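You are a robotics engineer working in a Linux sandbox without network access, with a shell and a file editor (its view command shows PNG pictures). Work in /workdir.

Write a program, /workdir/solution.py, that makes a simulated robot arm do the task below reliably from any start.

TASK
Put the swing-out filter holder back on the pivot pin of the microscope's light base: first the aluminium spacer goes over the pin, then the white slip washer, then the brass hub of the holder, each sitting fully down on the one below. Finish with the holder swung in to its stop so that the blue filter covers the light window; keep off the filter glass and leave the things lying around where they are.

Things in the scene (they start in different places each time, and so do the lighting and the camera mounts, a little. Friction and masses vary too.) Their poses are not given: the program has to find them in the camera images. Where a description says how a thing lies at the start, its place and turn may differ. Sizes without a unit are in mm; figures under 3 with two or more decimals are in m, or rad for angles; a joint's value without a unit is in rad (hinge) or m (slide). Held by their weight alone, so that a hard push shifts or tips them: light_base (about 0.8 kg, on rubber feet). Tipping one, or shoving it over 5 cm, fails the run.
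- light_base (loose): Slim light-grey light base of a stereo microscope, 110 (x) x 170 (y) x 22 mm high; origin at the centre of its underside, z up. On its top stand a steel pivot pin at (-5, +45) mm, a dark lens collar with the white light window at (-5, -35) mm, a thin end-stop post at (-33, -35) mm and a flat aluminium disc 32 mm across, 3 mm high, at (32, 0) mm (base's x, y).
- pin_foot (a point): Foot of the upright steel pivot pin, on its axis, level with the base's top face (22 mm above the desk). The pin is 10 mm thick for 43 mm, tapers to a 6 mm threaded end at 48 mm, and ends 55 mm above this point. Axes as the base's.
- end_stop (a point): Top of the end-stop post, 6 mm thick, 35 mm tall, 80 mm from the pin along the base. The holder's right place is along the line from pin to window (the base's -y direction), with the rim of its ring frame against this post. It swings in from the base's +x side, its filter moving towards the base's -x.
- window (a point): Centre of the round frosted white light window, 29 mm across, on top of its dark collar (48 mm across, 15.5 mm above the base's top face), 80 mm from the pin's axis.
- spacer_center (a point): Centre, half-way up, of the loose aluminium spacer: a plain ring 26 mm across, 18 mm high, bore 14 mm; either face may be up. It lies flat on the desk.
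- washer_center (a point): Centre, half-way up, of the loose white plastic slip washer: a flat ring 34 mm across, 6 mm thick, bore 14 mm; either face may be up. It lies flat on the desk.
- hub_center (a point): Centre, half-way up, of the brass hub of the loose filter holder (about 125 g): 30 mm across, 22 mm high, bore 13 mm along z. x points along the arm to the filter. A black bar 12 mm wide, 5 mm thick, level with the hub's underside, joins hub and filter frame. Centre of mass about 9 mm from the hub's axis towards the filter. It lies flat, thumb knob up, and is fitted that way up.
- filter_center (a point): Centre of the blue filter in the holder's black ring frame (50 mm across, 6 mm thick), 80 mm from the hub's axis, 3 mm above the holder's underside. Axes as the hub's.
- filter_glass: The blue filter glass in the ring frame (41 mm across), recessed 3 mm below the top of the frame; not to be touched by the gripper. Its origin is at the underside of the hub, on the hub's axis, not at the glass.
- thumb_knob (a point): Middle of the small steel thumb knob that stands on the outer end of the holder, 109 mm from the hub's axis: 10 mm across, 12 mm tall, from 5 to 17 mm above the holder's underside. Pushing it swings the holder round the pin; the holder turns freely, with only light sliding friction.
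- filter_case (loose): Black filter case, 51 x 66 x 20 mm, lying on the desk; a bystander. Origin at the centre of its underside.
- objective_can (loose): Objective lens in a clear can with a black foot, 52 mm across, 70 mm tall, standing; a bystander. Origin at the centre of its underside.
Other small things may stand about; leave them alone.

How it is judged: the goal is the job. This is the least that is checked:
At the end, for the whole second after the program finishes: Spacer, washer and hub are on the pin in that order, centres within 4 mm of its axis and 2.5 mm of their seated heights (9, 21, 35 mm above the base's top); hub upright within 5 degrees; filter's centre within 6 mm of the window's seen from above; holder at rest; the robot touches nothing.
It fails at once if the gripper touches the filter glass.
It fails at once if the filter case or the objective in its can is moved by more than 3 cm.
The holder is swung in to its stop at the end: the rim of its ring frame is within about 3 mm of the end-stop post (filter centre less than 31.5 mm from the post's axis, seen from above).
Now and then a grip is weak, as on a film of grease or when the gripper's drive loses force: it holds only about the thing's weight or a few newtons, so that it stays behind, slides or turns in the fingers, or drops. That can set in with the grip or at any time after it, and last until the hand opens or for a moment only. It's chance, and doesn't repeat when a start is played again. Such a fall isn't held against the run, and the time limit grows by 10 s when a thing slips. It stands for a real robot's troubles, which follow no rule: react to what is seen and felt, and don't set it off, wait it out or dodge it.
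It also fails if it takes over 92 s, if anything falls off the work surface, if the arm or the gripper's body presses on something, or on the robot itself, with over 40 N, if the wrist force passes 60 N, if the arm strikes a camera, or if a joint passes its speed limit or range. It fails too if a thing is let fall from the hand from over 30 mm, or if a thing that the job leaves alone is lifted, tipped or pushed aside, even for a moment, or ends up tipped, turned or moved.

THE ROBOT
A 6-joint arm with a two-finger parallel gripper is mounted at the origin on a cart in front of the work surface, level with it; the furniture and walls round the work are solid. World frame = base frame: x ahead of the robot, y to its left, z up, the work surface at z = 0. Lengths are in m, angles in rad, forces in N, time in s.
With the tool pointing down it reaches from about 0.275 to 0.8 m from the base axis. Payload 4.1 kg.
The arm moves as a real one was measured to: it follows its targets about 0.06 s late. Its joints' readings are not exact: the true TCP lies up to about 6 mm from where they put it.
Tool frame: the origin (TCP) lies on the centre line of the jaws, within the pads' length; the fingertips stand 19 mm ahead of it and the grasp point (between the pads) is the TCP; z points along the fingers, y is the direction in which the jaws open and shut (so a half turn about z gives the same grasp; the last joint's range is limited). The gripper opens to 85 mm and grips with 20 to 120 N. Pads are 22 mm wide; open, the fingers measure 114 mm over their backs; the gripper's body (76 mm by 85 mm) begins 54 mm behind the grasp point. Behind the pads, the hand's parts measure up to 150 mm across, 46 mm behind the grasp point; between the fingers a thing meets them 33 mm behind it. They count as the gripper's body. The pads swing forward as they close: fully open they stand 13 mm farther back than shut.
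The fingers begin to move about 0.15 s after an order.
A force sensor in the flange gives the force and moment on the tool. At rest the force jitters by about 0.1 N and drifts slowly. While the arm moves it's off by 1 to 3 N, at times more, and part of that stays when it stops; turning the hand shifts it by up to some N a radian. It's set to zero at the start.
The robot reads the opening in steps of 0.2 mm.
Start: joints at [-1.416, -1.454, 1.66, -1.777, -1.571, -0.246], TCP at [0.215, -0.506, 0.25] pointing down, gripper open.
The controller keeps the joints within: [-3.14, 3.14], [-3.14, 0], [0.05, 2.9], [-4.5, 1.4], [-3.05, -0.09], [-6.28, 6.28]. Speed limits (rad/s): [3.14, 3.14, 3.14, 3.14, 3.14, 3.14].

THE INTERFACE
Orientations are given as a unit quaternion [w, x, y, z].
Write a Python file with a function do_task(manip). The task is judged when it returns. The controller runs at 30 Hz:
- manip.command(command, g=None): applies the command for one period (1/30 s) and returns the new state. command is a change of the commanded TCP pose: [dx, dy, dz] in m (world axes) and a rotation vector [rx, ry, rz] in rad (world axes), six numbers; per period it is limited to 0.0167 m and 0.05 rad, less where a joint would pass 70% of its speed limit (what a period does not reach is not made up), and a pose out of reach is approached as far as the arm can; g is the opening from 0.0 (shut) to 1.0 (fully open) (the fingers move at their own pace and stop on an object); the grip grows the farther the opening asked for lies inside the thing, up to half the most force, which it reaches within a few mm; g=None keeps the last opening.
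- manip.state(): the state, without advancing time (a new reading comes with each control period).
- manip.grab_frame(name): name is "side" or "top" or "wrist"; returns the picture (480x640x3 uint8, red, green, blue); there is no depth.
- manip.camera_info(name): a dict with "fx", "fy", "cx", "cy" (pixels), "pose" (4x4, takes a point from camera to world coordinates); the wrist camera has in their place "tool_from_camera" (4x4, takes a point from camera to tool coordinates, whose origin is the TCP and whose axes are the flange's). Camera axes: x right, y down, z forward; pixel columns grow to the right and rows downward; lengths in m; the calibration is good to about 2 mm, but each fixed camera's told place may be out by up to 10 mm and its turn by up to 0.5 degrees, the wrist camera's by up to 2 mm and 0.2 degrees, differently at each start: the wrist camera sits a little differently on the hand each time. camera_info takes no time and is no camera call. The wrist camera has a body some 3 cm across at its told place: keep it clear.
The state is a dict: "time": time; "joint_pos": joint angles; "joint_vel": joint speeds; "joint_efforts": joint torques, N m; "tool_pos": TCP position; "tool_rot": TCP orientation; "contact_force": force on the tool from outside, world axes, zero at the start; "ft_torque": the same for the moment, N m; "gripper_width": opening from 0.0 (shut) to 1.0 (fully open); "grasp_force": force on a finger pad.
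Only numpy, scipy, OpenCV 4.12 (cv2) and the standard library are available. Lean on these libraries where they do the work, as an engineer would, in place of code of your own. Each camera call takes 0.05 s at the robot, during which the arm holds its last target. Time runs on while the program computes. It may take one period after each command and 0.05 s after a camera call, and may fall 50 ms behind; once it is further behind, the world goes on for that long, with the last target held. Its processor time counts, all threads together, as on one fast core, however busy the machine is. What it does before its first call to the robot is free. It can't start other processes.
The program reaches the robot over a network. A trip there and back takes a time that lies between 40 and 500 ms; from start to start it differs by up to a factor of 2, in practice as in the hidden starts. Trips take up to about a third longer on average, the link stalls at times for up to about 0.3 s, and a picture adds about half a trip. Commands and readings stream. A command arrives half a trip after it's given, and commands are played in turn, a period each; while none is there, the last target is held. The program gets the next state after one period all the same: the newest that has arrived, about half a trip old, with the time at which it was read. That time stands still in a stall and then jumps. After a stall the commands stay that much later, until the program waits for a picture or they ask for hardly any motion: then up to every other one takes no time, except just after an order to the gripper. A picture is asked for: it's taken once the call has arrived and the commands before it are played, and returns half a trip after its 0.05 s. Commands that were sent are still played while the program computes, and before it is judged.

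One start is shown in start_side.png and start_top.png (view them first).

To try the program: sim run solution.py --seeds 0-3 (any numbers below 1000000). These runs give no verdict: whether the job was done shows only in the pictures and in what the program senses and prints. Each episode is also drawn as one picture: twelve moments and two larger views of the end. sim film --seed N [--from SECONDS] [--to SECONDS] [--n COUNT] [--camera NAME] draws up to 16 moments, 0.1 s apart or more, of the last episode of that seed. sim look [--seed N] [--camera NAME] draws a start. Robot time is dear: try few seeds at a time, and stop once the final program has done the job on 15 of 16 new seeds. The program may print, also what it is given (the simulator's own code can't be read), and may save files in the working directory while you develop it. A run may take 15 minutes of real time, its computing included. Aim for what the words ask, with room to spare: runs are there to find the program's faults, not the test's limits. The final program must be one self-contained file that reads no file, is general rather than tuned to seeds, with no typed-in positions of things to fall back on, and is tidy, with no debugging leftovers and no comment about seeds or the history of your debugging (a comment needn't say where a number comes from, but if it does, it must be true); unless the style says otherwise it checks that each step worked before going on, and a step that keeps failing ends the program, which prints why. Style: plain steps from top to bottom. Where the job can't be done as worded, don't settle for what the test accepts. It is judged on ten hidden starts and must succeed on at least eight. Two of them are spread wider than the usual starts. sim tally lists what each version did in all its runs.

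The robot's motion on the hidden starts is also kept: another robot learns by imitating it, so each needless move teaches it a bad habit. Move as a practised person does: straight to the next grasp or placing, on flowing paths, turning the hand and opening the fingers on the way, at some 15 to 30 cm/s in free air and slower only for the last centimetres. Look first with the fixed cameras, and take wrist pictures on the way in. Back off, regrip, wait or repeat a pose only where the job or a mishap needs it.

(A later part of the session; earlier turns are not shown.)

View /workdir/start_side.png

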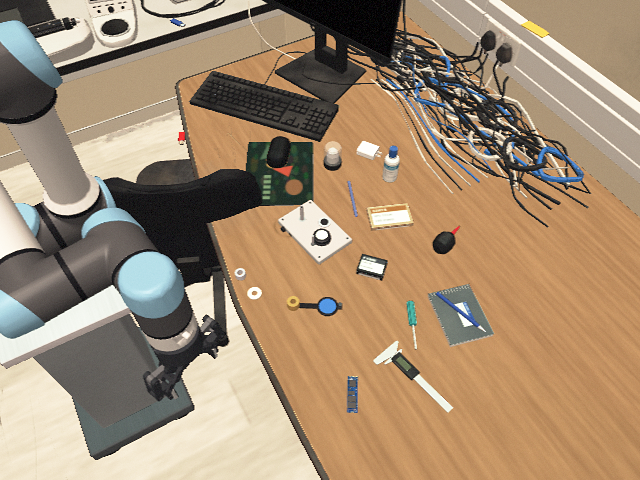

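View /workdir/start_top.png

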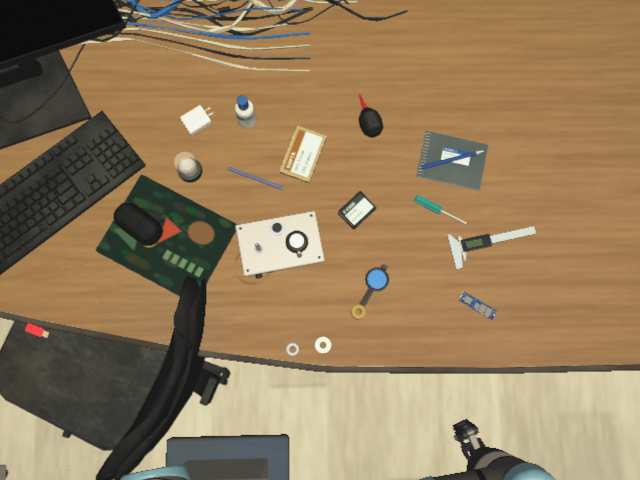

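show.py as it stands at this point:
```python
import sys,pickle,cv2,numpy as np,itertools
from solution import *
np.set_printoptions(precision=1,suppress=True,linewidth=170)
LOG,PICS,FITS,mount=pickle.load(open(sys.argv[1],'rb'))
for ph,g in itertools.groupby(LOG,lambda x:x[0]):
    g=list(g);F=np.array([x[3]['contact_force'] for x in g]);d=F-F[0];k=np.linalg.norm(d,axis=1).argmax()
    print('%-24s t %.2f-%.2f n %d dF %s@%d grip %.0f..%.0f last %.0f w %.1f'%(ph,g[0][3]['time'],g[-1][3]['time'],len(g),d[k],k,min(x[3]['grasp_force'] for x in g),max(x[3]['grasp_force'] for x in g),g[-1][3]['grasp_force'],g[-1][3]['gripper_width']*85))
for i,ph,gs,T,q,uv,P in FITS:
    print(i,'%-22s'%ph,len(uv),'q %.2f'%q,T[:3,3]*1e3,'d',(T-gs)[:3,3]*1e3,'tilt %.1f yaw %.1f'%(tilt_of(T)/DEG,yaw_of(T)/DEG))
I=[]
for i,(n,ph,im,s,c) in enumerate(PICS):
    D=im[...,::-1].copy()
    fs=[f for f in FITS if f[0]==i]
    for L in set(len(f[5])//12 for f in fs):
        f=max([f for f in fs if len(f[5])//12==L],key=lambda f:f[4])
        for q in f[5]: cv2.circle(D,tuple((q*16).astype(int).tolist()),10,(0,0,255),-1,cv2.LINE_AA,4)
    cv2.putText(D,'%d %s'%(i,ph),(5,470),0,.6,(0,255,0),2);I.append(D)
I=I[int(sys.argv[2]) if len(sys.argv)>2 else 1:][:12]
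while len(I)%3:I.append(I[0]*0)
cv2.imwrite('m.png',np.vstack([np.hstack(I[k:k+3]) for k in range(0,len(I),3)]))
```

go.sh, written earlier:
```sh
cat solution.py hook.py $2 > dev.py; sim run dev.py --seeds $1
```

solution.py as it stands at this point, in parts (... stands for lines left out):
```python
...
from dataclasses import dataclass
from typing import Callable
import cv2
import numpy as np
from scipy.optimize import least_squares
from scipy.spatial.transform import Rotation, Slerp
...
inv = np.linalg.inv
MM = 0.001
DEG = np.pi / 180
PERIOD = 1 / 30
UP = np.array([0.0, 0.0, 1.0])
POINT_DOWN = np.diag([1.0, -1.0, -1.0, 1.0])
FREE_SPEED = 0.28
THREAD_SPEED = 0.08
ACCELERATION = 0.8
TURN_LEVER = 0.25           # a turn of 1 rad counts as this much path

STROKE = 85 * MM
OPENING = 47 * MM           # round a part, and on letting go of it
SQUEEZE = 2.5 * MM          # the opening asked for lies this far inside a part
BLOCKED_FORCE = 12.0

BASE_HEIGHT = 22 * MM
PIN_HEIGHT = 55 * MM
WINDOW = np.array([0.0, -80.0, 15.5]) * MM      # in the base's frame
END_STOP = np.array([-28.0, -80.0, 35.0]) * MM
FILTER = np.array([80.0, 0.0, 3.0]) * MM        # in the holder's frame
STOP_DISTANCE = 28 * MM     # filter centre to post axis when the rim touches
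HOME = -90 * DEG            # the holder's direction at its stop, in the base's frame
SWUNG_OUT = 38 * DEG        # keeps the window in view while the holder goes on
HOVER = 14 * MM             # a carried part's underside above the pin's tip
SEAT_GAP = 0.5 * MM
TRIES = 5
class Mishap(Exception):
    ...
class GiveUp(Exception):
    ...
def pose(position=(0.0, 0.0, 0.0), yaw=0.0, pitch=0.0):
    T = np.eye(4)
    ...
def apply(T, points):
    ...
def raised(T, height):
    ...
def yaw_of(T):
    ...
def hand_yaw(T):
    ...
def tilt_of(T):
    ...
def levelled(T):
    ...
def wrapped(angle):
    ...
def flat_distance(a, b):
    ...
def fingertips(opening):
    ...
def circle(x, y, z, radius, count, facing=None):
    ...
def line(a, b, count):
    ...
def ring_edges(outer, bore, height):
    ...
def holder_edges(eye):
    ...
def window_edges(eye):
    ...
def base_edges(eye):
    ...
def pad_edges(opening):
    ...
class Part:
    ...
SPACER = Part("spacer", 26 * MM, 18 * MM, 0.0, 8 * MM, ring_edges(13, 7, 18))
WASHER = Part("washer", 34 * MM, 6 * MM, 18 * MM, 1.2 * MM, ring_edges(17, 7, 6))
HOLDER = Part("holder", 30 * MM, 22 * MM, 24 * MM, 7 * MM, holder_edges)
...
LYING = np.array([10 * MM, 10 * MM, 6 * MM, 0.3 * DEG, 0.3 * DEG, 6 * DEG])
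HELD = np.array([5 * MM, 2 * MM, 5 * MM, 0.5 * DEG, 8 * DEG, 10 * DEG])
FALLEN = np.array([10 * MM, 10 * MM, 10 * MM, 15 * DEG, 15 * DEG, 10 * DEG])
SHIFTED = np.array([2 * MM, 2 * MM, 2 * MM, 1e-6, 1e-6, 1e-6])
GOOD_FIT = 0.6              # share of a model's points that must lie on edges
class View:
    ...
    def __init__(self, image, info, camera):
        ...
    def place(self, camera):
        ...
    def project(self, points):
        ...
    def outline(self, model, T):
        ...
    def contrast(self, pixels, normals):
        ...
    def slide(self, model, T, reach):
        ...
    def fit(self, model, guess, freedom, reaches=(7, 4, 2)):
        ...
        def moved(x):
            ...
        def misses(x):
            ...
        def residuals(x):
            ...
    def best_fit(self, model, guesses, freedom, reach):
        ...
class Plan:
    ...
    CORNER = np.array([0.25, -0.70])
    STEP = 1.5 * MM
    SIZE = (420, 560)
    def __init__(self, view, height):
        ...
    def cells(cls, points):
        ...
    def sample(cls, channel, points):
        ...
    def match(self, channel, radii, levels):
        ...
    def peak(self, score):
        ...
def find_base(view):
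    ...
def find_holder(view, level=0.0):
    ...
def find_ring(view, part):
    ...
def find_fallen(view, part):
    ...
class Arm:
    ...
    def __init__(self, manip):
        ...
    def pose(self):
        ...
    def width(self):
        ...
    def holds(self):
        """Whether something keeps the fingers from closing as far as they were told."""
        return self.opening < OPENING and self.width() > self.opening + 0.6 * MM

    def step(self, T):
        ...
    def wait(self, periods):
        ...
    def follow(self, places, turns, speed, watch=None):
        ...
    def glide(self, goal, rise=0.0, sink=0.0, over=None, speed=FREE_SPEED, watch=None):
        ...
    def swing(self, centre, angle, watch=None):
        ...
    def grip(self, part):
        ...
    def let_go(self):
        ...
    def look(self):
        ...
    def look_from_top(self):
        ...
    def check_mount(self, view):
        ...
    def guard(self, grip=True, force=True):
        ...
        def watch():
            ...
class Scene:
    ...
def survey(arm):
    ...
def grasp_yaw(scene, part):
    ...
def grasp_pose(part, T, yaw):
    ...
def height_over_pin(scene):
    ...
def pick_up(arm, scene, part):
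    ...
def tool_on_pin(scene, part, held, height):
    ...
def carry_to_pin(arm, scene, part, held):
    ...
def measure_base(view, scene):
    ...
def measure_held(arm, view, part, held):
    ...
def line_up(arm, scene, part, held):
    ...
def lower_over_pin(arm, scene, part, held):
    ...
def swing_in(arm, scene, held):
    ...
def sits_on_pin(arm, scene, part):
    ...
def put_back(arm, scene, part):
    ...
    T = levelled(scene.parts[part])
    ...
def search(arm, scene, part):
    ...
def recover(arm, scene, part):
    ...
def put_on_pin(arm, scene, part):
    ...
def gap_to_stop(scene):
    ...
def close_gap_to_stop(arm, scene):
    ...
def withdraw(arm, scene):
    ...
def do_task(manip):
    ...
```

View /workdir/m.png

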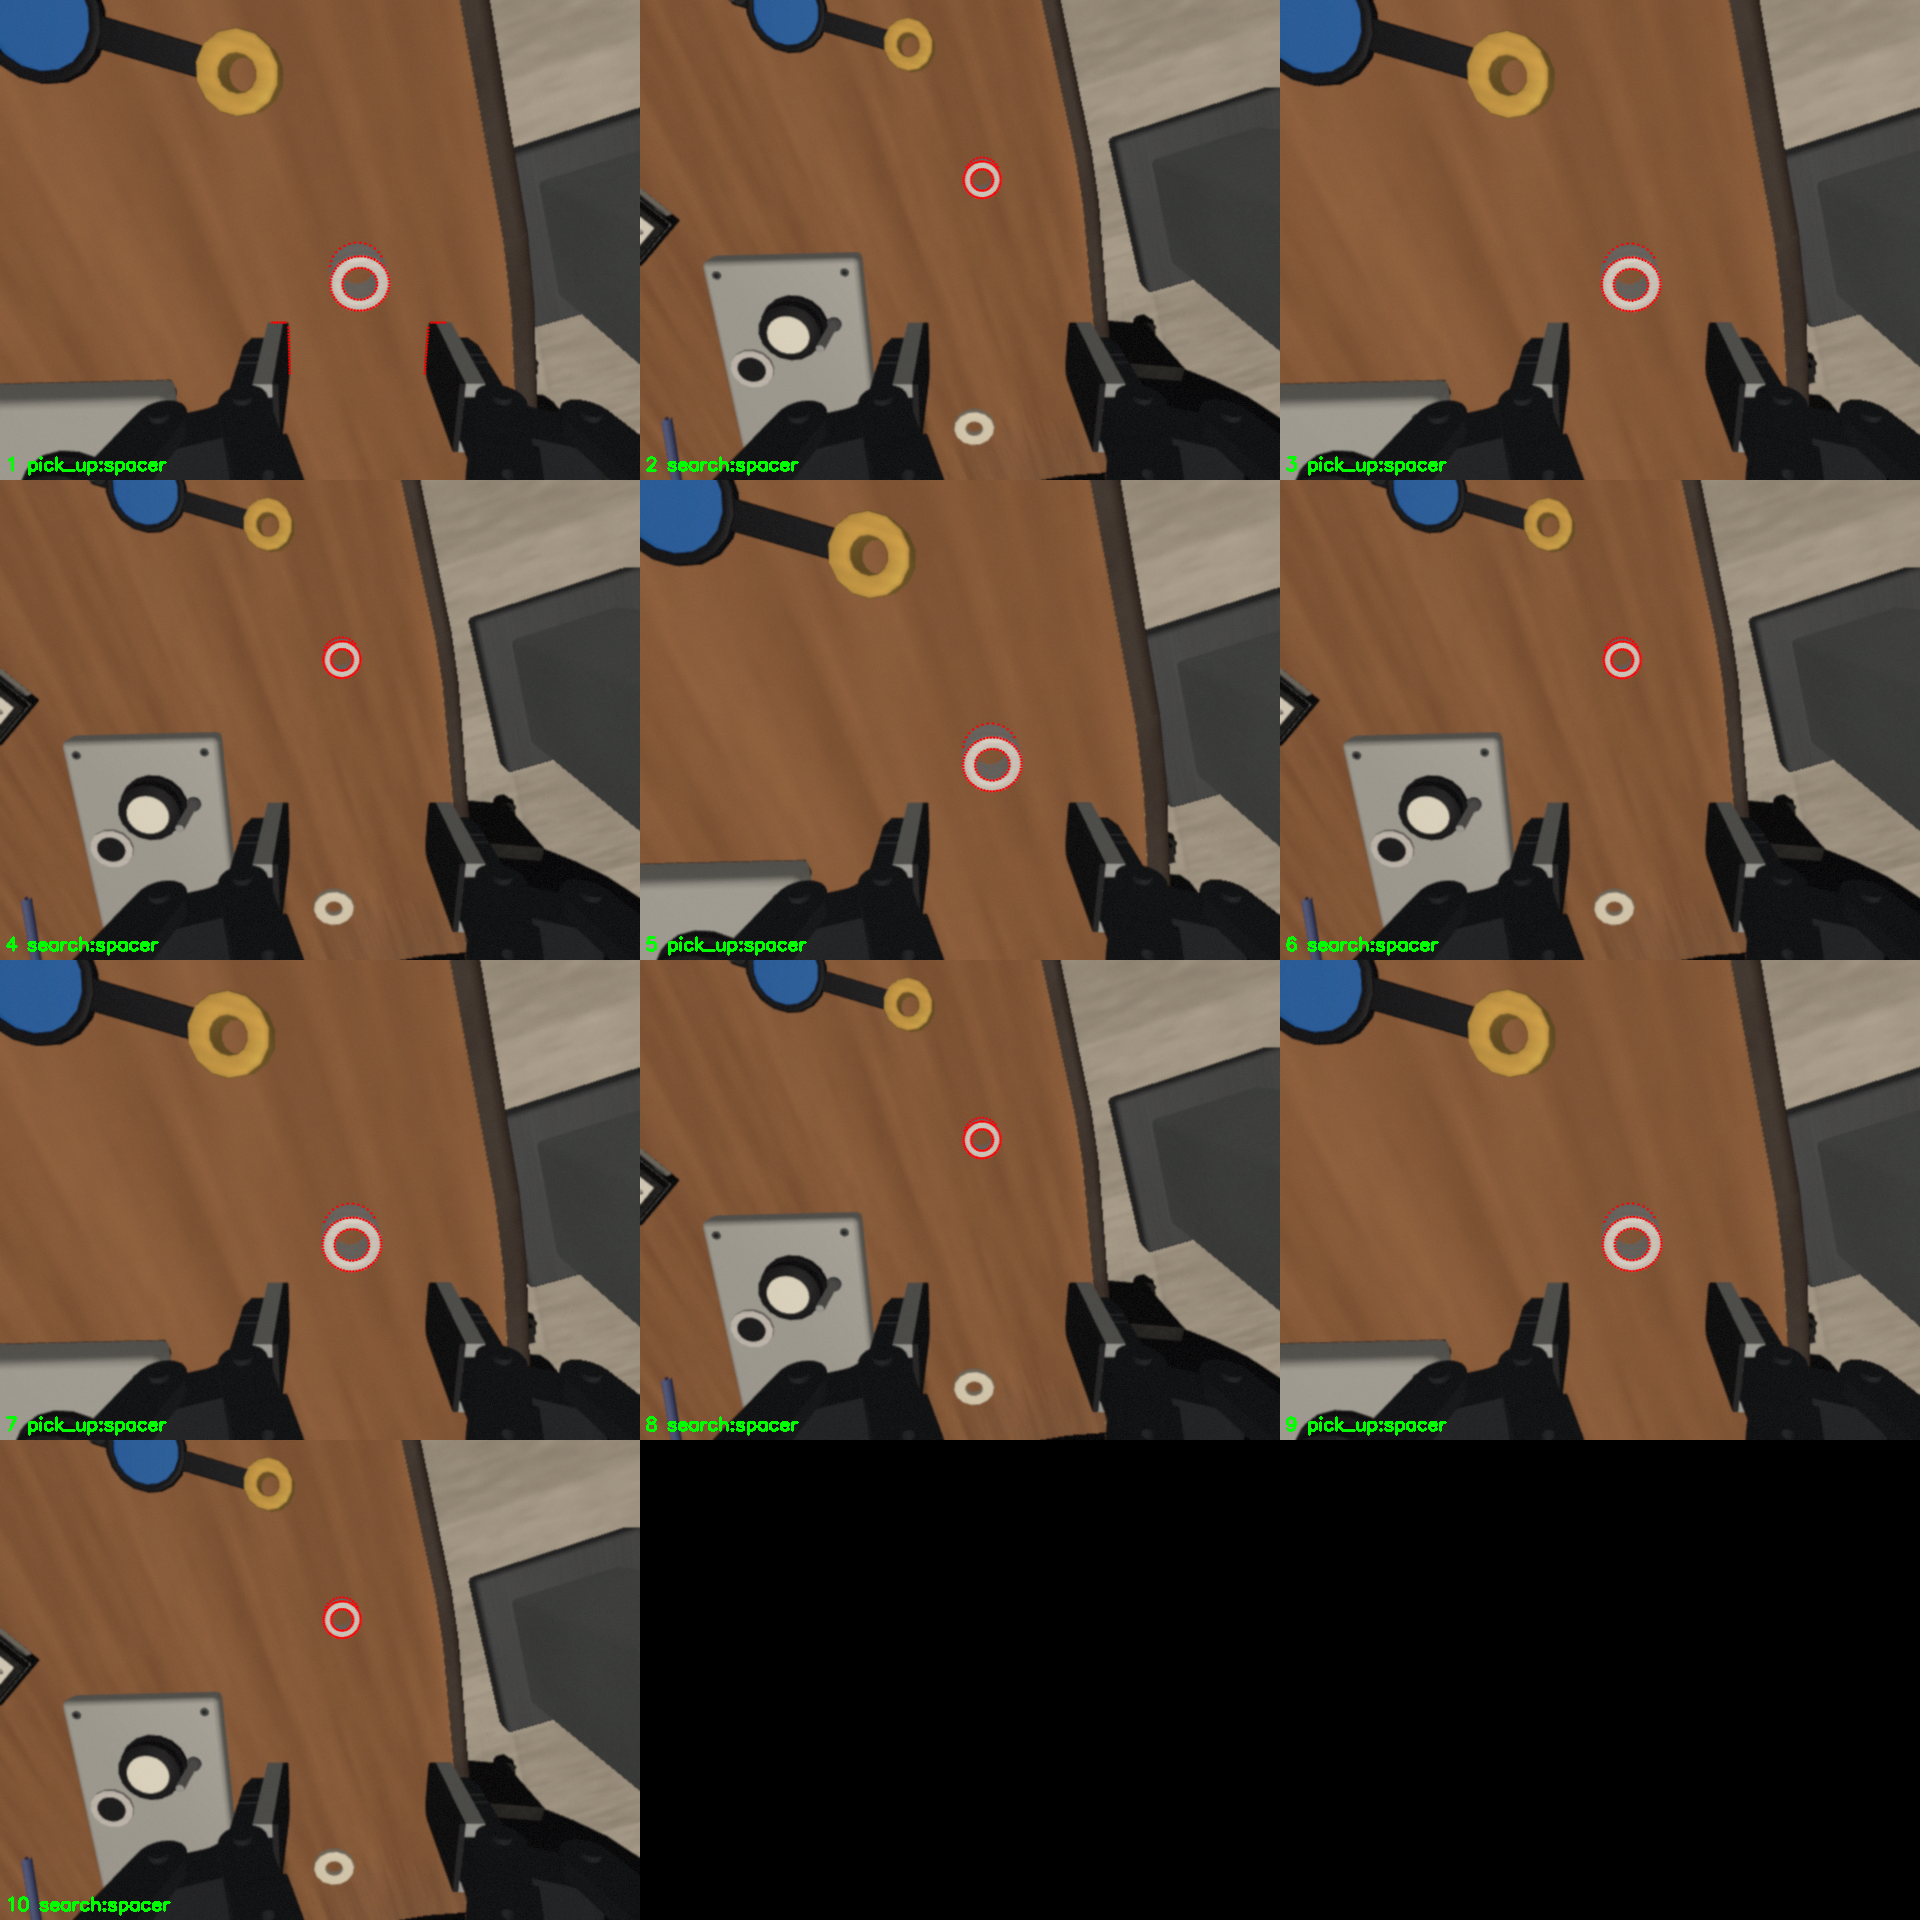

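```bash
cd /workdir; python3 - <<'E'
s=open('solution.py').read()
s=s.replace("SQUEEZE = 2.5 * MM ","SQUEEZE = 3.5 * MM ")
s=s.replace("""        return self.opening < OPENING and self.width() > self.opening + 0.6 * MM""","""        pressed = self.state["grasp_force"] > 2 or self.width() > self.opening + 0.6 * MM
        return self.opening < OPENING and pressed""")
open('solution.py','w').write(s)
E
sh go.sh 0; python3 show.py $(ls -t rec/*|head -1)
```

View /workdir/m.png

```text
seed 0: ran (21.91 s, 0.06 s of it while the program computed)
  peaks (forces smoothed over 0.04 s; joint_speed as a share of its limit): {'wrist_N': 6.92, 'joint_speed': 0.35}
  printed:
    Done: spacer, washer and holder are on the pin, the holder at its stop.
    mount [ 2.1 -0.4  0.2] True gap -0.19 t 20.5
    rec/21548627.pkl
seed 0 drawn, picture: /workdir/pics/film_4_0.png
1 run
pick_up:spacer           t 0.21-3.42 n 93 dF [ 3.  -1.4  6.3]@92 grip 0..38 last 38 w 23.5
carry_to_pin:spacer      t 3.46-4.95 n 46 dF [-0.3 -1.6 -6.2]@13 grip 41..41 last 41 w 23.4
line_up:spacer           t 4.99-5.03 n 2 dF [-0.6  0.1 -0.1]@1 grip 41..41 last 41 w 23.4
lower_over_pin:spacer    t 5.21-6.47 n 39 dF [0.9 0.9 0.6]@24 grip 1..41 last 1 w 25.8
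sits_on_pin:spacer       t 6.50-6.53 n 2 dF [-0.1 -0.3  0.1]@1 grip 0..0 last 0 w 34.1
pick_up:washer           t 6.72-9.11 n 68 dF [-2.9  0.8  9.4]@67 grip 0..31 last 31 w 31.6
carry_to_pin:washer      t 9.14-10.33 n 37 dF [  2.1  -1.2 -10.4]@14 grip 31..32 last 31 w 31.1
line_up:washer           t 10.38-10.41 n 2 dF [-0.6  0.5 -0.1]@1 grip 31..31 last 31 w 31.1
lower_over_pin:washer    t 10.60-11.64 n 32 dF [ 0.1 -0.9 -1.4]@24 grip 0..31 last 0 w 33.6
sits_on_pin:washer       t 11.68-11.70 n 2 dF [ 0.1  0.2 -0.2]@1 grip 0..0 last 0 w 41.9
pick_up:holder           t 11.88-15.33 n 100 dF [-8.9  2.5  4.5]@99 grip 0..35 last 35 w 27.6
carry_to_pin:holder      t 15.36-17.19 n 56 dF [ 6.4  5.2 -2.9]@34 grip 43..44 last 44 w 27.4
line_up:holder           t 17.23-17.26 n 2 dF [-0.2  0.2 -0.2]@1 grip 44..44 last 44 w 27.4
lower_over_pin:holder    t 17.47-18.20 n 23 dF [-0.1  1.5  0.4]@18 grip 44..44 last 44 w 27.4
swing_in:                t 18.23-19.66 n 44 dF [ 4.4 -1.6  1. ]@38 grip 26..44 last 26 w 27.9
sits_on_pin:holder       t 19.70-19.73 n 2 dF [-0.1  0.   0.5]@1 grip 0..0 last 0 w 38.1
withdraw:                t 19.91-20.54 n 20 dF [-0.7 -0.4 -1.7]@10 grip 0..0 last 0 w 47.0
1 pick_up:spacer         44 q 0.98 [ 443.1 -295.7   73.2] d [0.2 2.2 0.2] tilt 0.0 yaw 73.0
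1 pick_up:spacer         102 q 1.00 [ 437.2 -305.5    0.8] d [ 0.2 -0.1  0.8] tilt 0.1 yaw 0.0
2 line_up:spacer         102 q 0.96 [ 621.2 -171.5   90.8] d [ 0.   0.4 -1. ] tilt 0.7 yaw -106.8
2 line_up:spacer         176 q 1.00 [ 619.8 -169.4   24. ] d [-2.1  0.2  1.2] tilt 0.2 yaw -15.5
3 sits_on_pin:spacer     102 q 0.82 [ 619.8 -168.9   22.3] d [ 0.3  1.2 -1.7] tilt 0.3 yaw -105.6
4 pick_up:washer         100 q 0.89 [ 505.4 -105.3    1.5] d [-0.4 -0.3  0.7] tilt 0.0 yaw -0.0
5 line_up:washer         101 q 0.95 [ 619.9 -168.4   90.5] d [ 0.4  1.7 -2.4] tilt 1.4 yaw -106.3
5 line_up:washer         176 q 0.91 [ 619.8 -169.3   24. ] d [0.1 0.  0.1] tilt 0.1 yaw -15.5
6 sits_on_pin:washer     101 q 0.78 [ 619.8 -169.7   40.9] d [ 0.2  0.4 -1.1] tilt 0.1 yaw -105.5
7 pick_up:holder         189 q 0.97 [ 458.  -396.6    0.8] d [ 0.1  0.2 -0. ] tilt 0.1 yaw -32.5
8 line_up:holder         189 q 0.93 [ 619.9 -169.3   92.5] d [ 0.1 -0.1 -0.4] tilt 0.3 yaw -67.6
8 line_up:holder         176 q 0.70 [ 621.4 -169.2   23.7] d [ 0.8 -0.2 -0.3] tilt 0.6 yaw -15.6
9 sits_on_pin:holder     189 q 0.93 [ 621.2 -169.2   47.2] d [-0.2  0.1 -0.5] tilt 0.1 yaw -105.6
```

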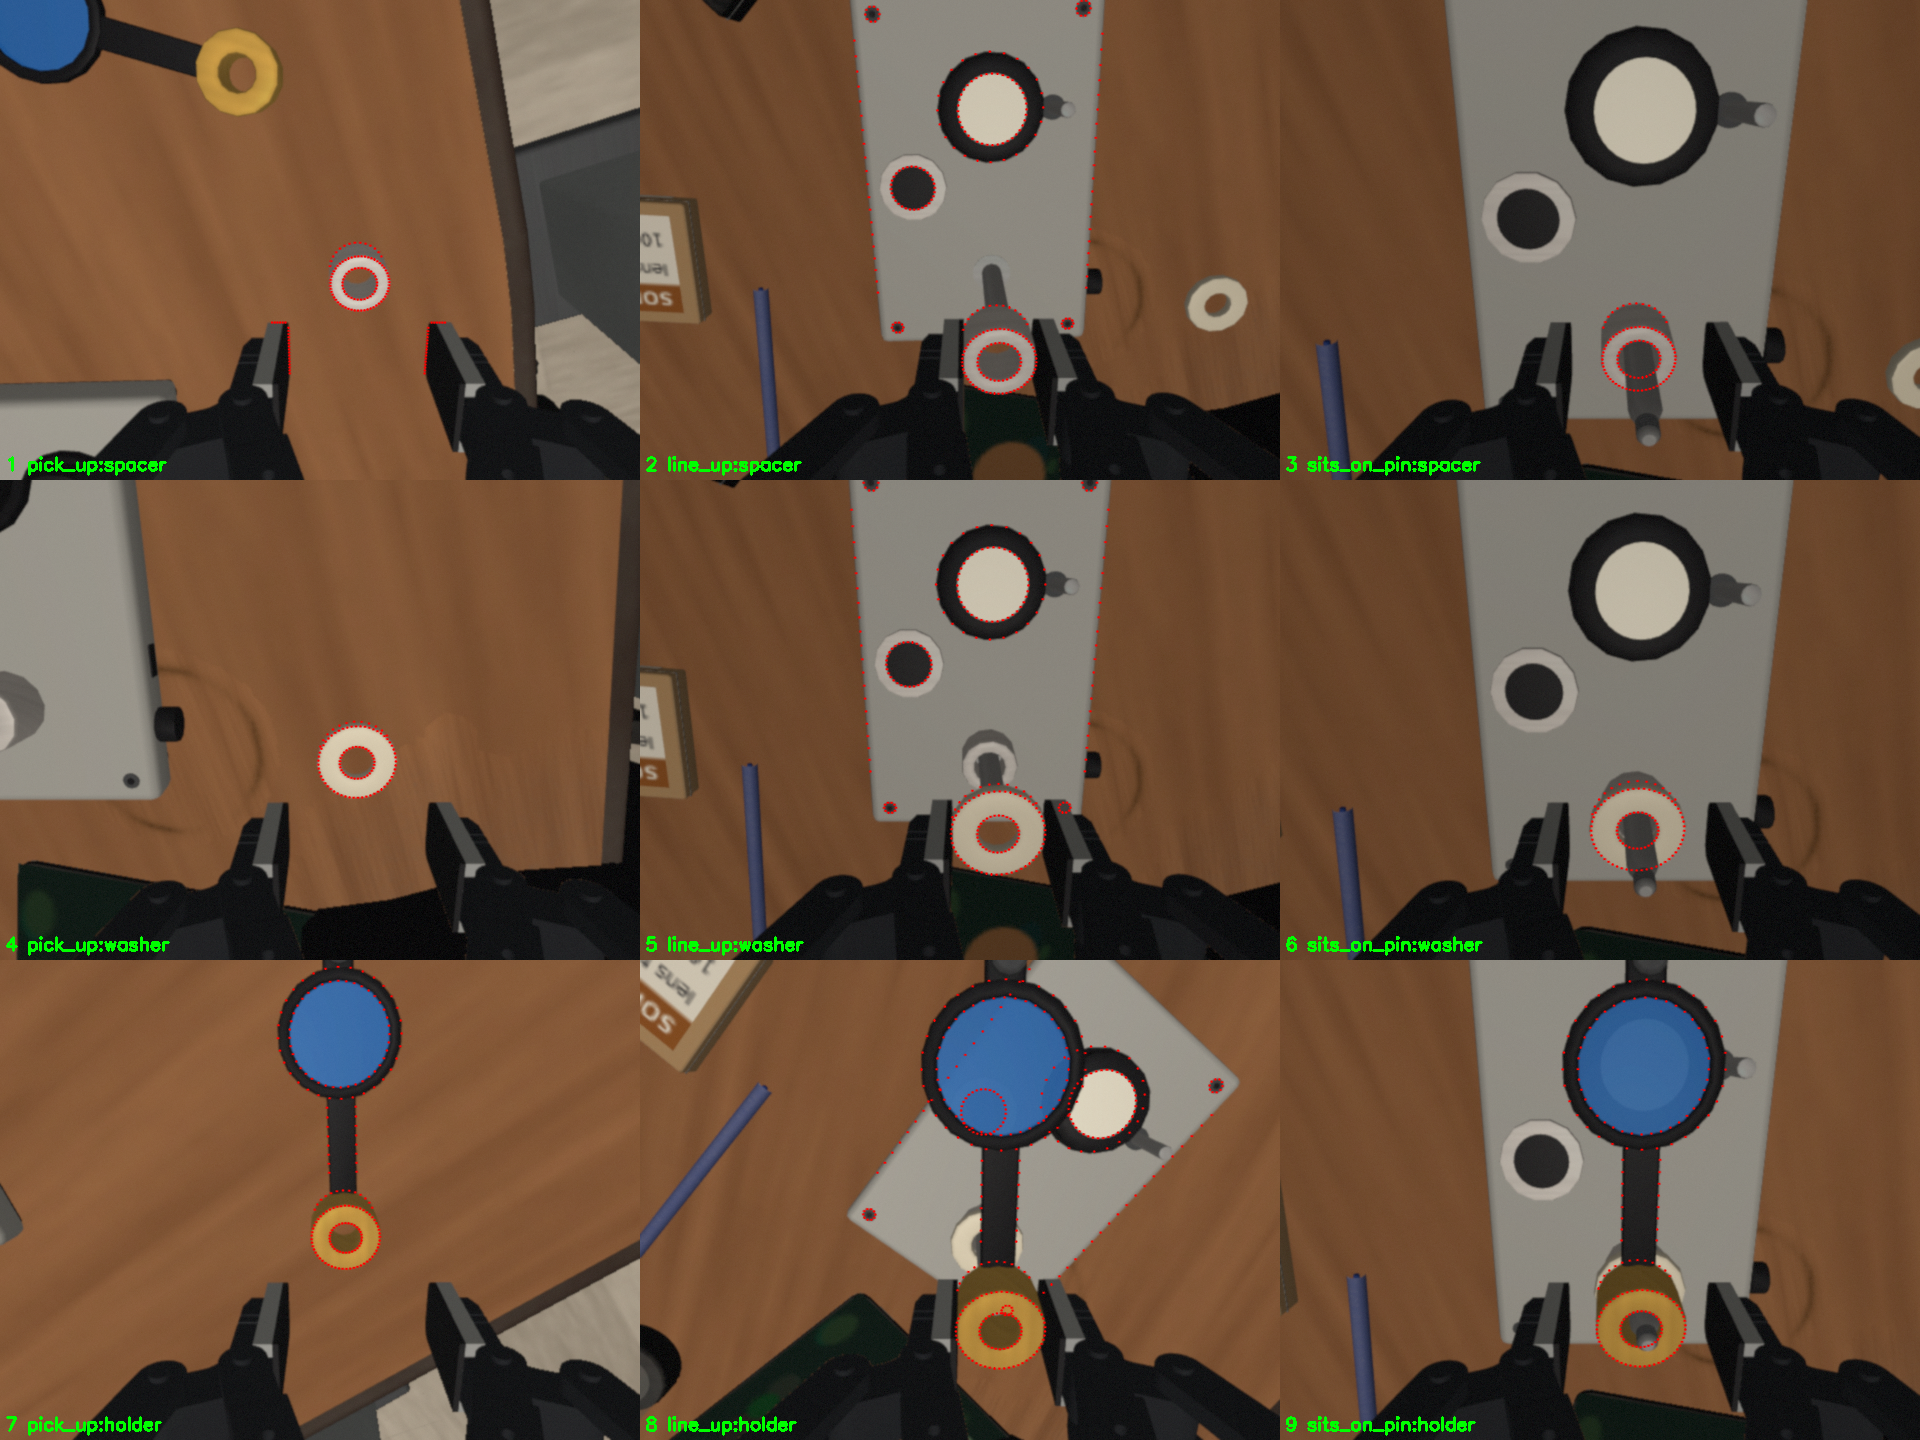

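```bash
cd /workdir; mkdir -p old; mv rec/21544664.pkl old/; sh go.sh 1-4; for f in $(ls rec/*|tail -4); do echo $f; python3 show.py $f | grep -v '^line_up\|^sits\|^withd'; done
```

```text
seed 1: ran (21.43 s, 0.08 s of it while the program computed)
  peaks (forces smoothed over 0.04 s; joint_speed as a share of its limit): {'wrist_N': 5.95, 'joint_speed': 0.36}
  printed:
    Done: spacer, washer and holder are on the pin, the holder at its stop.
    mount [ 1.9  1.5 -0.1] True gap -0.10 t 20.1
    rec/21554091.pkl
seed 2: ran (22.73 s, 0.07 s of it while the program computed)
  peaks (forces smoothed over 0.04 s; joint_speed as a share of its limit): {'wrist_N': 6.21, 'joint_speed': 0.36}
  printed:
    Done: spacer, washer and holder are on the pin, the holder at its stop.
    mount [ 2.6 -0.1 -0.5] True gap -0.11 t 21.4
    rec/21554714.pkl
seed 3: ran (21.67 s)
  peaks (forces smoothed over 0.04 s; joint_speed as a share of its limit): {'wrist_N': 4.86, 'joint_speed': 0.35}
  printed:
    Done: spacer, washer and holder are on the pin, the holder at its stop.
    mount [0.9 0.1 0.5] True gap -0.09 t 20.3
    rec/21554574.pkl
seed 4: ran (28.86 s, 0.12 s of it while the program computed)
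  peaks (forces smoothed over 0.04 s; joint_speed as a share of its limit): {'wrist_N': 6.7, 'joint_speed': 0.37}
  printed:
    spacer: it slipped out of the fingers
    Done: spacer, washer and holder are on the pin, the holder at its stop.
    mount [ 0.8  0.2 -2.1] True gap -0.20 t 27.5
    rec/21555953.pkl
seed 1 drawn, picture: /workdir/pics/film_8_1.png
seed 2 drawn, picture: /workdir/pics/film_8_2.png
seed 3 drawn, picture: /workdir/pics/film_8_3.png
seed 4 drawn, picture: /workdir/pics/film_8_4.png
4 run
rec/21554091.pkl
pick_up:spacer           t 0.22-3.73 n 102 dF [-3.1  0.5  7.6]@101 grip 0..18 last 18 w 25.1
carry_to_pin:spacer      t 3.76-4.96 n 37 dF [ 1.2 -1.  -8.2]@10 grip 45..46 last 46 w 23.5
lower_over_pin:spacer    t 5.20-6.46 n 39 dF [1.2 0.3 0.6]@11 grip 17..46 last 17 w 25.0
pick_up:washer           t 6.70-9.28 n 74 dF [-3.2  1.4  6.9]@73 grip 0..21 last 21 w 31.3
carry_to_pin:washer      t 9.31-10.71 n 43 dF [ 3.7 -0.5 -3.4]@39 grip 26..26 last 26 w 31.0
lower_over_pin:washer    t 10.95-11.98 n 32 dF [-0.1  1.3  0.3]@11 grip 1..26 last 1 w 32.4
pick_up:holder           t 12.23-15.24 n 87 dF [2.9 2.7 3.6]@86 grip 0..35 last 35 w 27.6
carry_to_pin:holder      t 15.28-16.72 n 44 dF [ 0.   0.5 -7.7]@12 grip 44..44 last 44 w 27.4
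lower_over_pin:holder    t 16.98-17.72 n 23 dF [ 0.5  0.9 -0.9]@22 grip 44..44 last 44 w 27.4
swing_in:                t 17.75-19.18 n 44 dF [-2.7 -2.   1.5]@43 grip 0..44 last 0 w 29.9
1 pick_up:spacer         44 q 0.98 [ 466.1 -155.    72.8] d [ 1.8  1.6 -0.1] tilt 0.0 yaw 81.0
1 pick_up:spacer         101 q 1.00 [ 471.1 -174.8    0.7] d [0.3 0.1 0.7] tilt 0.2 yaw -0.0
2 line_up:spacer         102 q 0.94 [ 603.5 -187.    90.5] d [ 0.   1.1 -1. ] tilt 0.8 yaw -98.7
2 line_up:spacer         176 q 0.97 [ 603.9 -187.7   23.9] d [-1.4 -0.1  1.2] tilt 0.1 yaw -7.7
3 sits_on_pin:spacer     102 q 0.75 [ 604.  -187.7   23. ] d [ 0.2  0.8 -0.9] tilt 0.4 yaw -97.7
4 pick_up:washer         101 q 0.88 [ 477.7 -289.9    2. ] d [-0.4 -0.2  1.3] tilt 0.1 yaw 0.0
5 line_up:washer         101 q 0.93 [ 604.  -186.5   90.6] d [ 0.1  1.1 -2.2] tilt 1.0 yaw -97.8
5 line_up:washer         176 q 0.92 [ 604.  -187.7   23.9] d [ 0.1 -0.  -0. ] tilt 0.2 yaw -7.7
6 sits_on_pin:washer     101 q 0.80 [ 604.  -188.2   41.2] d [ 0.1  0.4 -0.6] tilt 0.1 yaw -97.7
7 pick_up:holder         189 q 0.95 [ 514.4 -354.1    0.8] d [-0.9 -0.8  0.2] tilt 0.1 yaw -43.0
8 line_up:holder         190 q 0.90 [ 604.  -187.7   92.4] d [ 0.1 -0.1 -0.3] tilt 0.1 yaw -59.7
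8 line_up:holder         176 q 0.68 [ 605.6 -187.6   23.6] d [ 0.8 -0.3 -0.2] tilt 0.7 yaw -7.8
9 sits_on_pin:holder     190 q 0.90 [ 605.5 -187.4   47.2] d [-0.1  0.2 -0.4] tilt 0.2 yaw -97.8
rec/21554574.pkl
pick_up:spacer           t 0.12-3.75 n 106 dF [-1.9  0.2 10.6]@105 grip 0..34 last 34 w 24.3
carry_to_pin:spacer      t 3.78-5.58 n 55 dF [ 1.2 -0.8 -6.6]@11 grip 47..47 last 47 w 23.5
lower_over_pin:spacer    t 5.82-7.08 n 39 dF [-0.8  0.2 -1.2]@31 grip 0..47 last 0 w 28.2
pick_up:washer           t 7.30-9.71 n 69 dF [-1.6  0.6  7.9]@68 grip 0..25 last 25 w 31.3
carry_to_pin:washer      t 9.74-10.97 n 38 dF [ 1.6  0.4 -6.4]@10 grip 27..27 last 27 w 31.0
lower_over_pin:washer    t 11.23-12.27 n 32 dF [0.1 0.7 1. ]@4 grip 0..27 last 0 w 34.6
pick_up:holder           t 12.48-15.20 n 79 dF [-2.3 -4.   1.7]@17 grip 0..43 last 43 w 27.4
carry_to_pin:holder      t 15.22-16.87 n 50 dF [-0.5 -0.7 -6. ]@18 grip 44..44 last 44 w 27.4
lower_over_pin:holder    t 17.26-17.99 n 23 dF [-0.9  1.2  0.1]@18 grip 44..44 last 44 w 27.4
swing_in:                t 18.02-19.45 n 44 dF [ 0.7 -0.3  2.1]@43 grip 0..44 last 0 w 29.9
1 pick_up:spacer         44 q 1.00 [ 488.9 -310.4   73.4] d [0.8 0.3 0.5] tilt 0.0 yaw 28.0
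1 pick_up:spacer         102 q 1.00 [ 480.6 -304.     0.4] d [0.  0.  0.4] tilt 0.2 yaw 0.0
2 line_up:spacer         102 q 0.98 [ 566.3 -193.4   90.4] d [-0.1  0.7 -0.9] tilt 0.8 yaw -87.0
2 line_up:spacer         176 q 0.93 [ 568.7 -194.8   23.7] d [-1.3 -0.1  1.3] tilt 0.1 yaw 3.9
3 sits_on_pin:spacer     102 q 0.67 [ 568.6 -194.7   22.2] d [-0.1  0.9 -1.5] tilt 0.4 yaw -86.1
4 pick_up:washer         101 q 0.88 [ 453.7 -122.7    1.3] d [-0.1 -0.9  0.9] tilt 0.0 yaw 0.0
5 line_up:washer         101 q 0.92 [ 568.5 -193.9   90.5] d [-0.2  1.7 -2.1] tilt 1.4 yaw -86.5
5 line_up:washer         176 q 0.90 [ 568.7 -194.9   23.7] d [ 0.  -0.1  0.1] tilt 0.1 yaw 3.9
6 sits_on_pin:washer     101 q 0.77 [ 568.7 -195.3   40.9] d [-0.   0.4 -0.8] tilt 0.1 yaw -86.1
7 pick_up:holder         189 q 0.97 [ 465.2 -391.5    0.6] d [-2.7 -0.3  0.2] tilt 0.0 yaw -79.7
8 line_up:holder         190 q 0.92 [ 568.7 -194.8   92.3] d [ 0.1 -0.1 -0.3] tilt 0.2 yaw -48.1
8 line_up:holder         176 q 0.72 [ 570.1 -194.3   23.6] d [ 0.7 -0.  -0.1] tilt 0.5 yaw 3.9
9 sits_on_pin:holder     190 q 0.91 [ 570.  -194.2   47. ] d [-0.1  0.1 -0.6] tilt 0.2 yaw -86.1
rec/21554714.pkl
pick_up:spacer           t 0.32-3.64 n 97 dF [-1.5  0.1  6.8]@96 grip 0..39 last 39 w 23.4
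carry_to_pin:spacer      t 3.67-5.24 n 48 dF [ 1.7 -0.8 -6.8]@11 grip 41..41 last 41 w 23.4
lower_over_pin:spacer    t 5.47-6.78 n 40 dF [ 0.4 -0.1 -1.3]@33 grip 0..41 last 0 w 25.8
pick_up:washer           t 7.01-9.57 n 74 dF [-2.1  0.4  9.6]@73 grip 0..26 last 26 w 31.5
carry_to_pin:washer      t 9.61-11.01 n 43 dF [ 1.  -1.4 -8.3]@15 grip 29..29 last 29 w 31.1
lower_over_pin:washer    t 11.31-12.34 n 32 dF [ 0.   0.2 -1.6]@25 grip 0..29 last 0 w 33.6
pick_up:holder           t 12.57-16.03 n 101 dF [ 1.9  2.4 -1. ]@52 grip 0..40 last 40 w 27.4
carry_to_pin:holder      t 16.07-17.90 n 56 dF [-0.7 -5.4 -6. ]@29 grip 44..44 last 44 w 27.4
lower_over_pin:holder    t 18.22-18.95 n 23 dF [ 0.5  0.9 -1.3]@9 grip 44..44 last 44 w 27.4
swing_in:                t 18.97-20.42 n 44 dF [-0.9 -1.7  1.5]@31 grip 44..44 last 44 w 27.4
1 pick_up:spacer         44 q 0.91 [ 414.6 -212.7   72.4] d [ 0.6  2.6 -0.5] tilt 0.0 yaw 75.0
1 pick_up:spacer         101 q 1.00 [ 404.7 -225.3    0.3] d [ 0.2 -0.5  0.3] tilt 0.1 yaw -0.0
2 line_up:spacer         102 q 0.97 [ 632.4 -145.9   90.3] d [ 0.   0.6 -0.9] tilt 0.9 yaw -104.1
2 line_up:spacer         176 q 1.00 [ 631.2 -143.5   23.9] d [-2.7  0.8  1.6] tilt 0.1 yaw -13.0
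3 sits_on_pin:spacer     102 q 0.80 [ 631.2 -143.    21.9] d [ 0.2  1.3 -2. ] tilt 0.2 yaw -103.0
4 pick_up:washer         100 q 0.89 [ 443.8 -117.2    1.3] d [-0.4 -0.6  1.1] tilt 0.0 yaw -0.0
5 line_up:washer         101 q 0.92 [ 631.3 -142.4   90.4] d [ 0.2  1.2 -2.3] tilt 1.4 yaw -102.9
5 line_up:washer         176 q 0.94 [ 631.3 -143.5   23.8] d [ 0.1  0.  -0.1] tilt 0.1 yaw -13.0
6 sits_on_pin:washer     101 q 0.78 [ 631.2 -143.5   40.1] d [ 0.1  0.8 -1.7] tilt 0.2 yaw -103.0
7 pick_up:holder         189 q 0.96 [ 510.7 -386.2    0.8] d [-0.6 -0.7  0.6] tilt 0.2 yaw -25.7
8 line_up:holder         190 q 0.92 [ 631.3 -143.5   92.3] d [ 0.1 -0.1 -0.3] tilt 0.2 yaw -65.1
8 line_up:holder         176 q 0.71 [ 633.  -143.6   23.6] d [ 0.4  0.3 -0.2] tilt 0.7 yaw -13.0
9 sits_on_pin:holder     190 q 0.90 [ 632.9 -143.5   47.4] d [-0.   0.1 -0.2] tilt 0.2 yaw -103.1
rec/21555953.pkl
pick_up:spacer           t 0.21-3.42 n 93 dF [-2.1  3.5 10.6]@92 grip 0..21 last 21 w 24.2
carry_to_pin:spacer      t 3.45-3.85 n 13 dF [ 0.2 -0.  -5.9]@6 grip 0..40 last 0 w 22.6
recover:spacer           t 3.88-3.97 n 6 dF [3.  1.2 6. ]@2 grip 0..0 last 0 w 22.6
search:spacer            t 3.97-7.40 n 92 dF [-1.2  1.  -4.9]@15 grip 0..0 last 0 w 47.0
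pick_up:spacer           t 7.55-10.78 n 94 dF [-2.   2.9  8.8]@93 grip 0..31 last 31 w 23.7
carry_to_pin:spacer      t 10.82-12.32 n 46 dF [-0.  -1.5 -5.2]@11 grip 40..40 last 40 w 23.4
lower_over_pin:spacer    t 12.55-13.84 n 40 dF [-1.2  0.3  0.5]@24 grip 0..40 last 0 w 26.1
pick_up:washer           t 14.07-16.57 n 72 dF [-2.3  0.6 10.2]@71 grip 0..25 last 25 w 32.0
carry_to_pin:washer      t 16.60-17.96 n 42 dF [ 1.  -0.4 -8.6]@8 grip 27..28 last 27 w 31.0
lower_over_pin:washer    t 18.20-19.21 n 31 dF [-0.7 -0.1  1.3]@6 grip 0..27 last 0 w 34.6
pick_up:holder           t 19.43-22.58 n 92 dF [ 2.6 -3.3  0.7]@91 grip 0..40 last 40 w 27.4
carry_to_pin:holder      t 22.62-24.19 n 48 dF [-0.4 -1.1 -5.7]@11 grip 44..44 last 44 w 27.4
lower_over_pin:holder    t 24.42-25.15 n 23 dF [1.4 0.2 0.4]@10 grip 44..44 last 44 w 27.4
swing_in:                t 25.19-26.62 n 44 dF [-1.2  2.1  0.3]@35 grip 26..44 last 26 w 27.9
1 pick_up:spacer         44 q 0.98 [ 423.4 -258.    70.8] d [ 0.4  0.7 -2.1] tilt 0.0 yaw 75.0
1 pick_up:spacer         101 q 1.00 [ 428.7 -272.7    0.9] d [-0.4 -0.2  0.9] tilt 0.2 yaw 0.0
2 search:spacer          104 q 0.00 [298.6  52.8   0. ] d [0. 0. 0.] tilt 0.0 yaw -0.0
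2 search:spacer          104 q 0.07 [275.   61.3   1.4] d [-1.4  1.5  1.4] tilt 26.2 yaw 2.2
2 search:spacer          103 q 0.02 [288.8  57.8  -0.7] d [ 0.9 -0.2 -0.7] tilt 0.4 yaw 0.0
2 search:spacer          103 q 0.04 [715.9 -75.2  18.3] d [-6.4  2.6 -3.7] tilt 7.4 yaw 0.1
2 search:spacer          104 q 0.00 [302.  29.  22.] d [0. 0. 0.] tilt 0.0 yaw -0.0
2 search:spacer          103 q 0.04 [717.6 -73.5  15.8] d [-6.7 -0.2 -6.2] tilt 7.1 yaw 0.1
4 pick_up:spacer         101 q 1.00 [ 429.6 -271.4    0.9] d [-0.4 -0.2  0.9] tilt 0.2 yaw -0.0
5 line_up:spacer         102 q 0.96 [ 617.4 -143.8   90.6] d [ 0.2  1.3 -1.3] tilt 1.1 yaw -104.1
5 line_up:spacer         176 q 1.00 [ 618.2 -140.4   24.1] d [-2.   0.4  1.1] tilt 0.1 yaw -13.3
6 sits_on_pin:spacer     102 q 0.82 [ 618.2 -140.2   22.7] d [ 0.2  0.9 -1.4] tilt 0.4 yaw -103.3
7 pick_up:washer         100 q 0.89 [ 443.4 -177.     2.3] d [-0.3 -0.3  1.4] tilt 0.1 yaw -0.0
8 line_up:washer         101 q 0.95 [ 618.4 -139.1   90. ] d [ 0.4  2.  -3. ] tilt 1.5 yaw -103.7
8 line_up:washer         176 q 0.92 [ 618.3 -140.3   24. ] d [ 0.1  0.1 -0.1] tilt 0.1 yaw -13.2
9 sits_on_pin:washer     101 q 0.82 [ 618.3 -140.7   41.3] d [ 0.1  0.4 -0.7] tilt 0.1 yaw -103.3
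10 pick_up:holder         189 q 0.97 [ 524.  -328.4    1. ] d [ 0.3 -0.2  0. ] tilt 0.1 yaw -36.9
11 line_up:holder         190 q 0.92 [ 618.4 -140.4   92.5] d [ 0.1 -0.1 -0.3] tilt 0.2 yaw -65.3
11 line_up:holder         176 q 0.69 [ 620.  -140.3   23.9] d [ 0.8 -0.4 -0.1] tilt 0.6 yaw -13.3
12 sits_on_pin:holder     190 q 0.90 [ 619.8 -140.1   47.5] d [-0.1  0.2 -0.3] tilt 0.3 yaw -103.3
```

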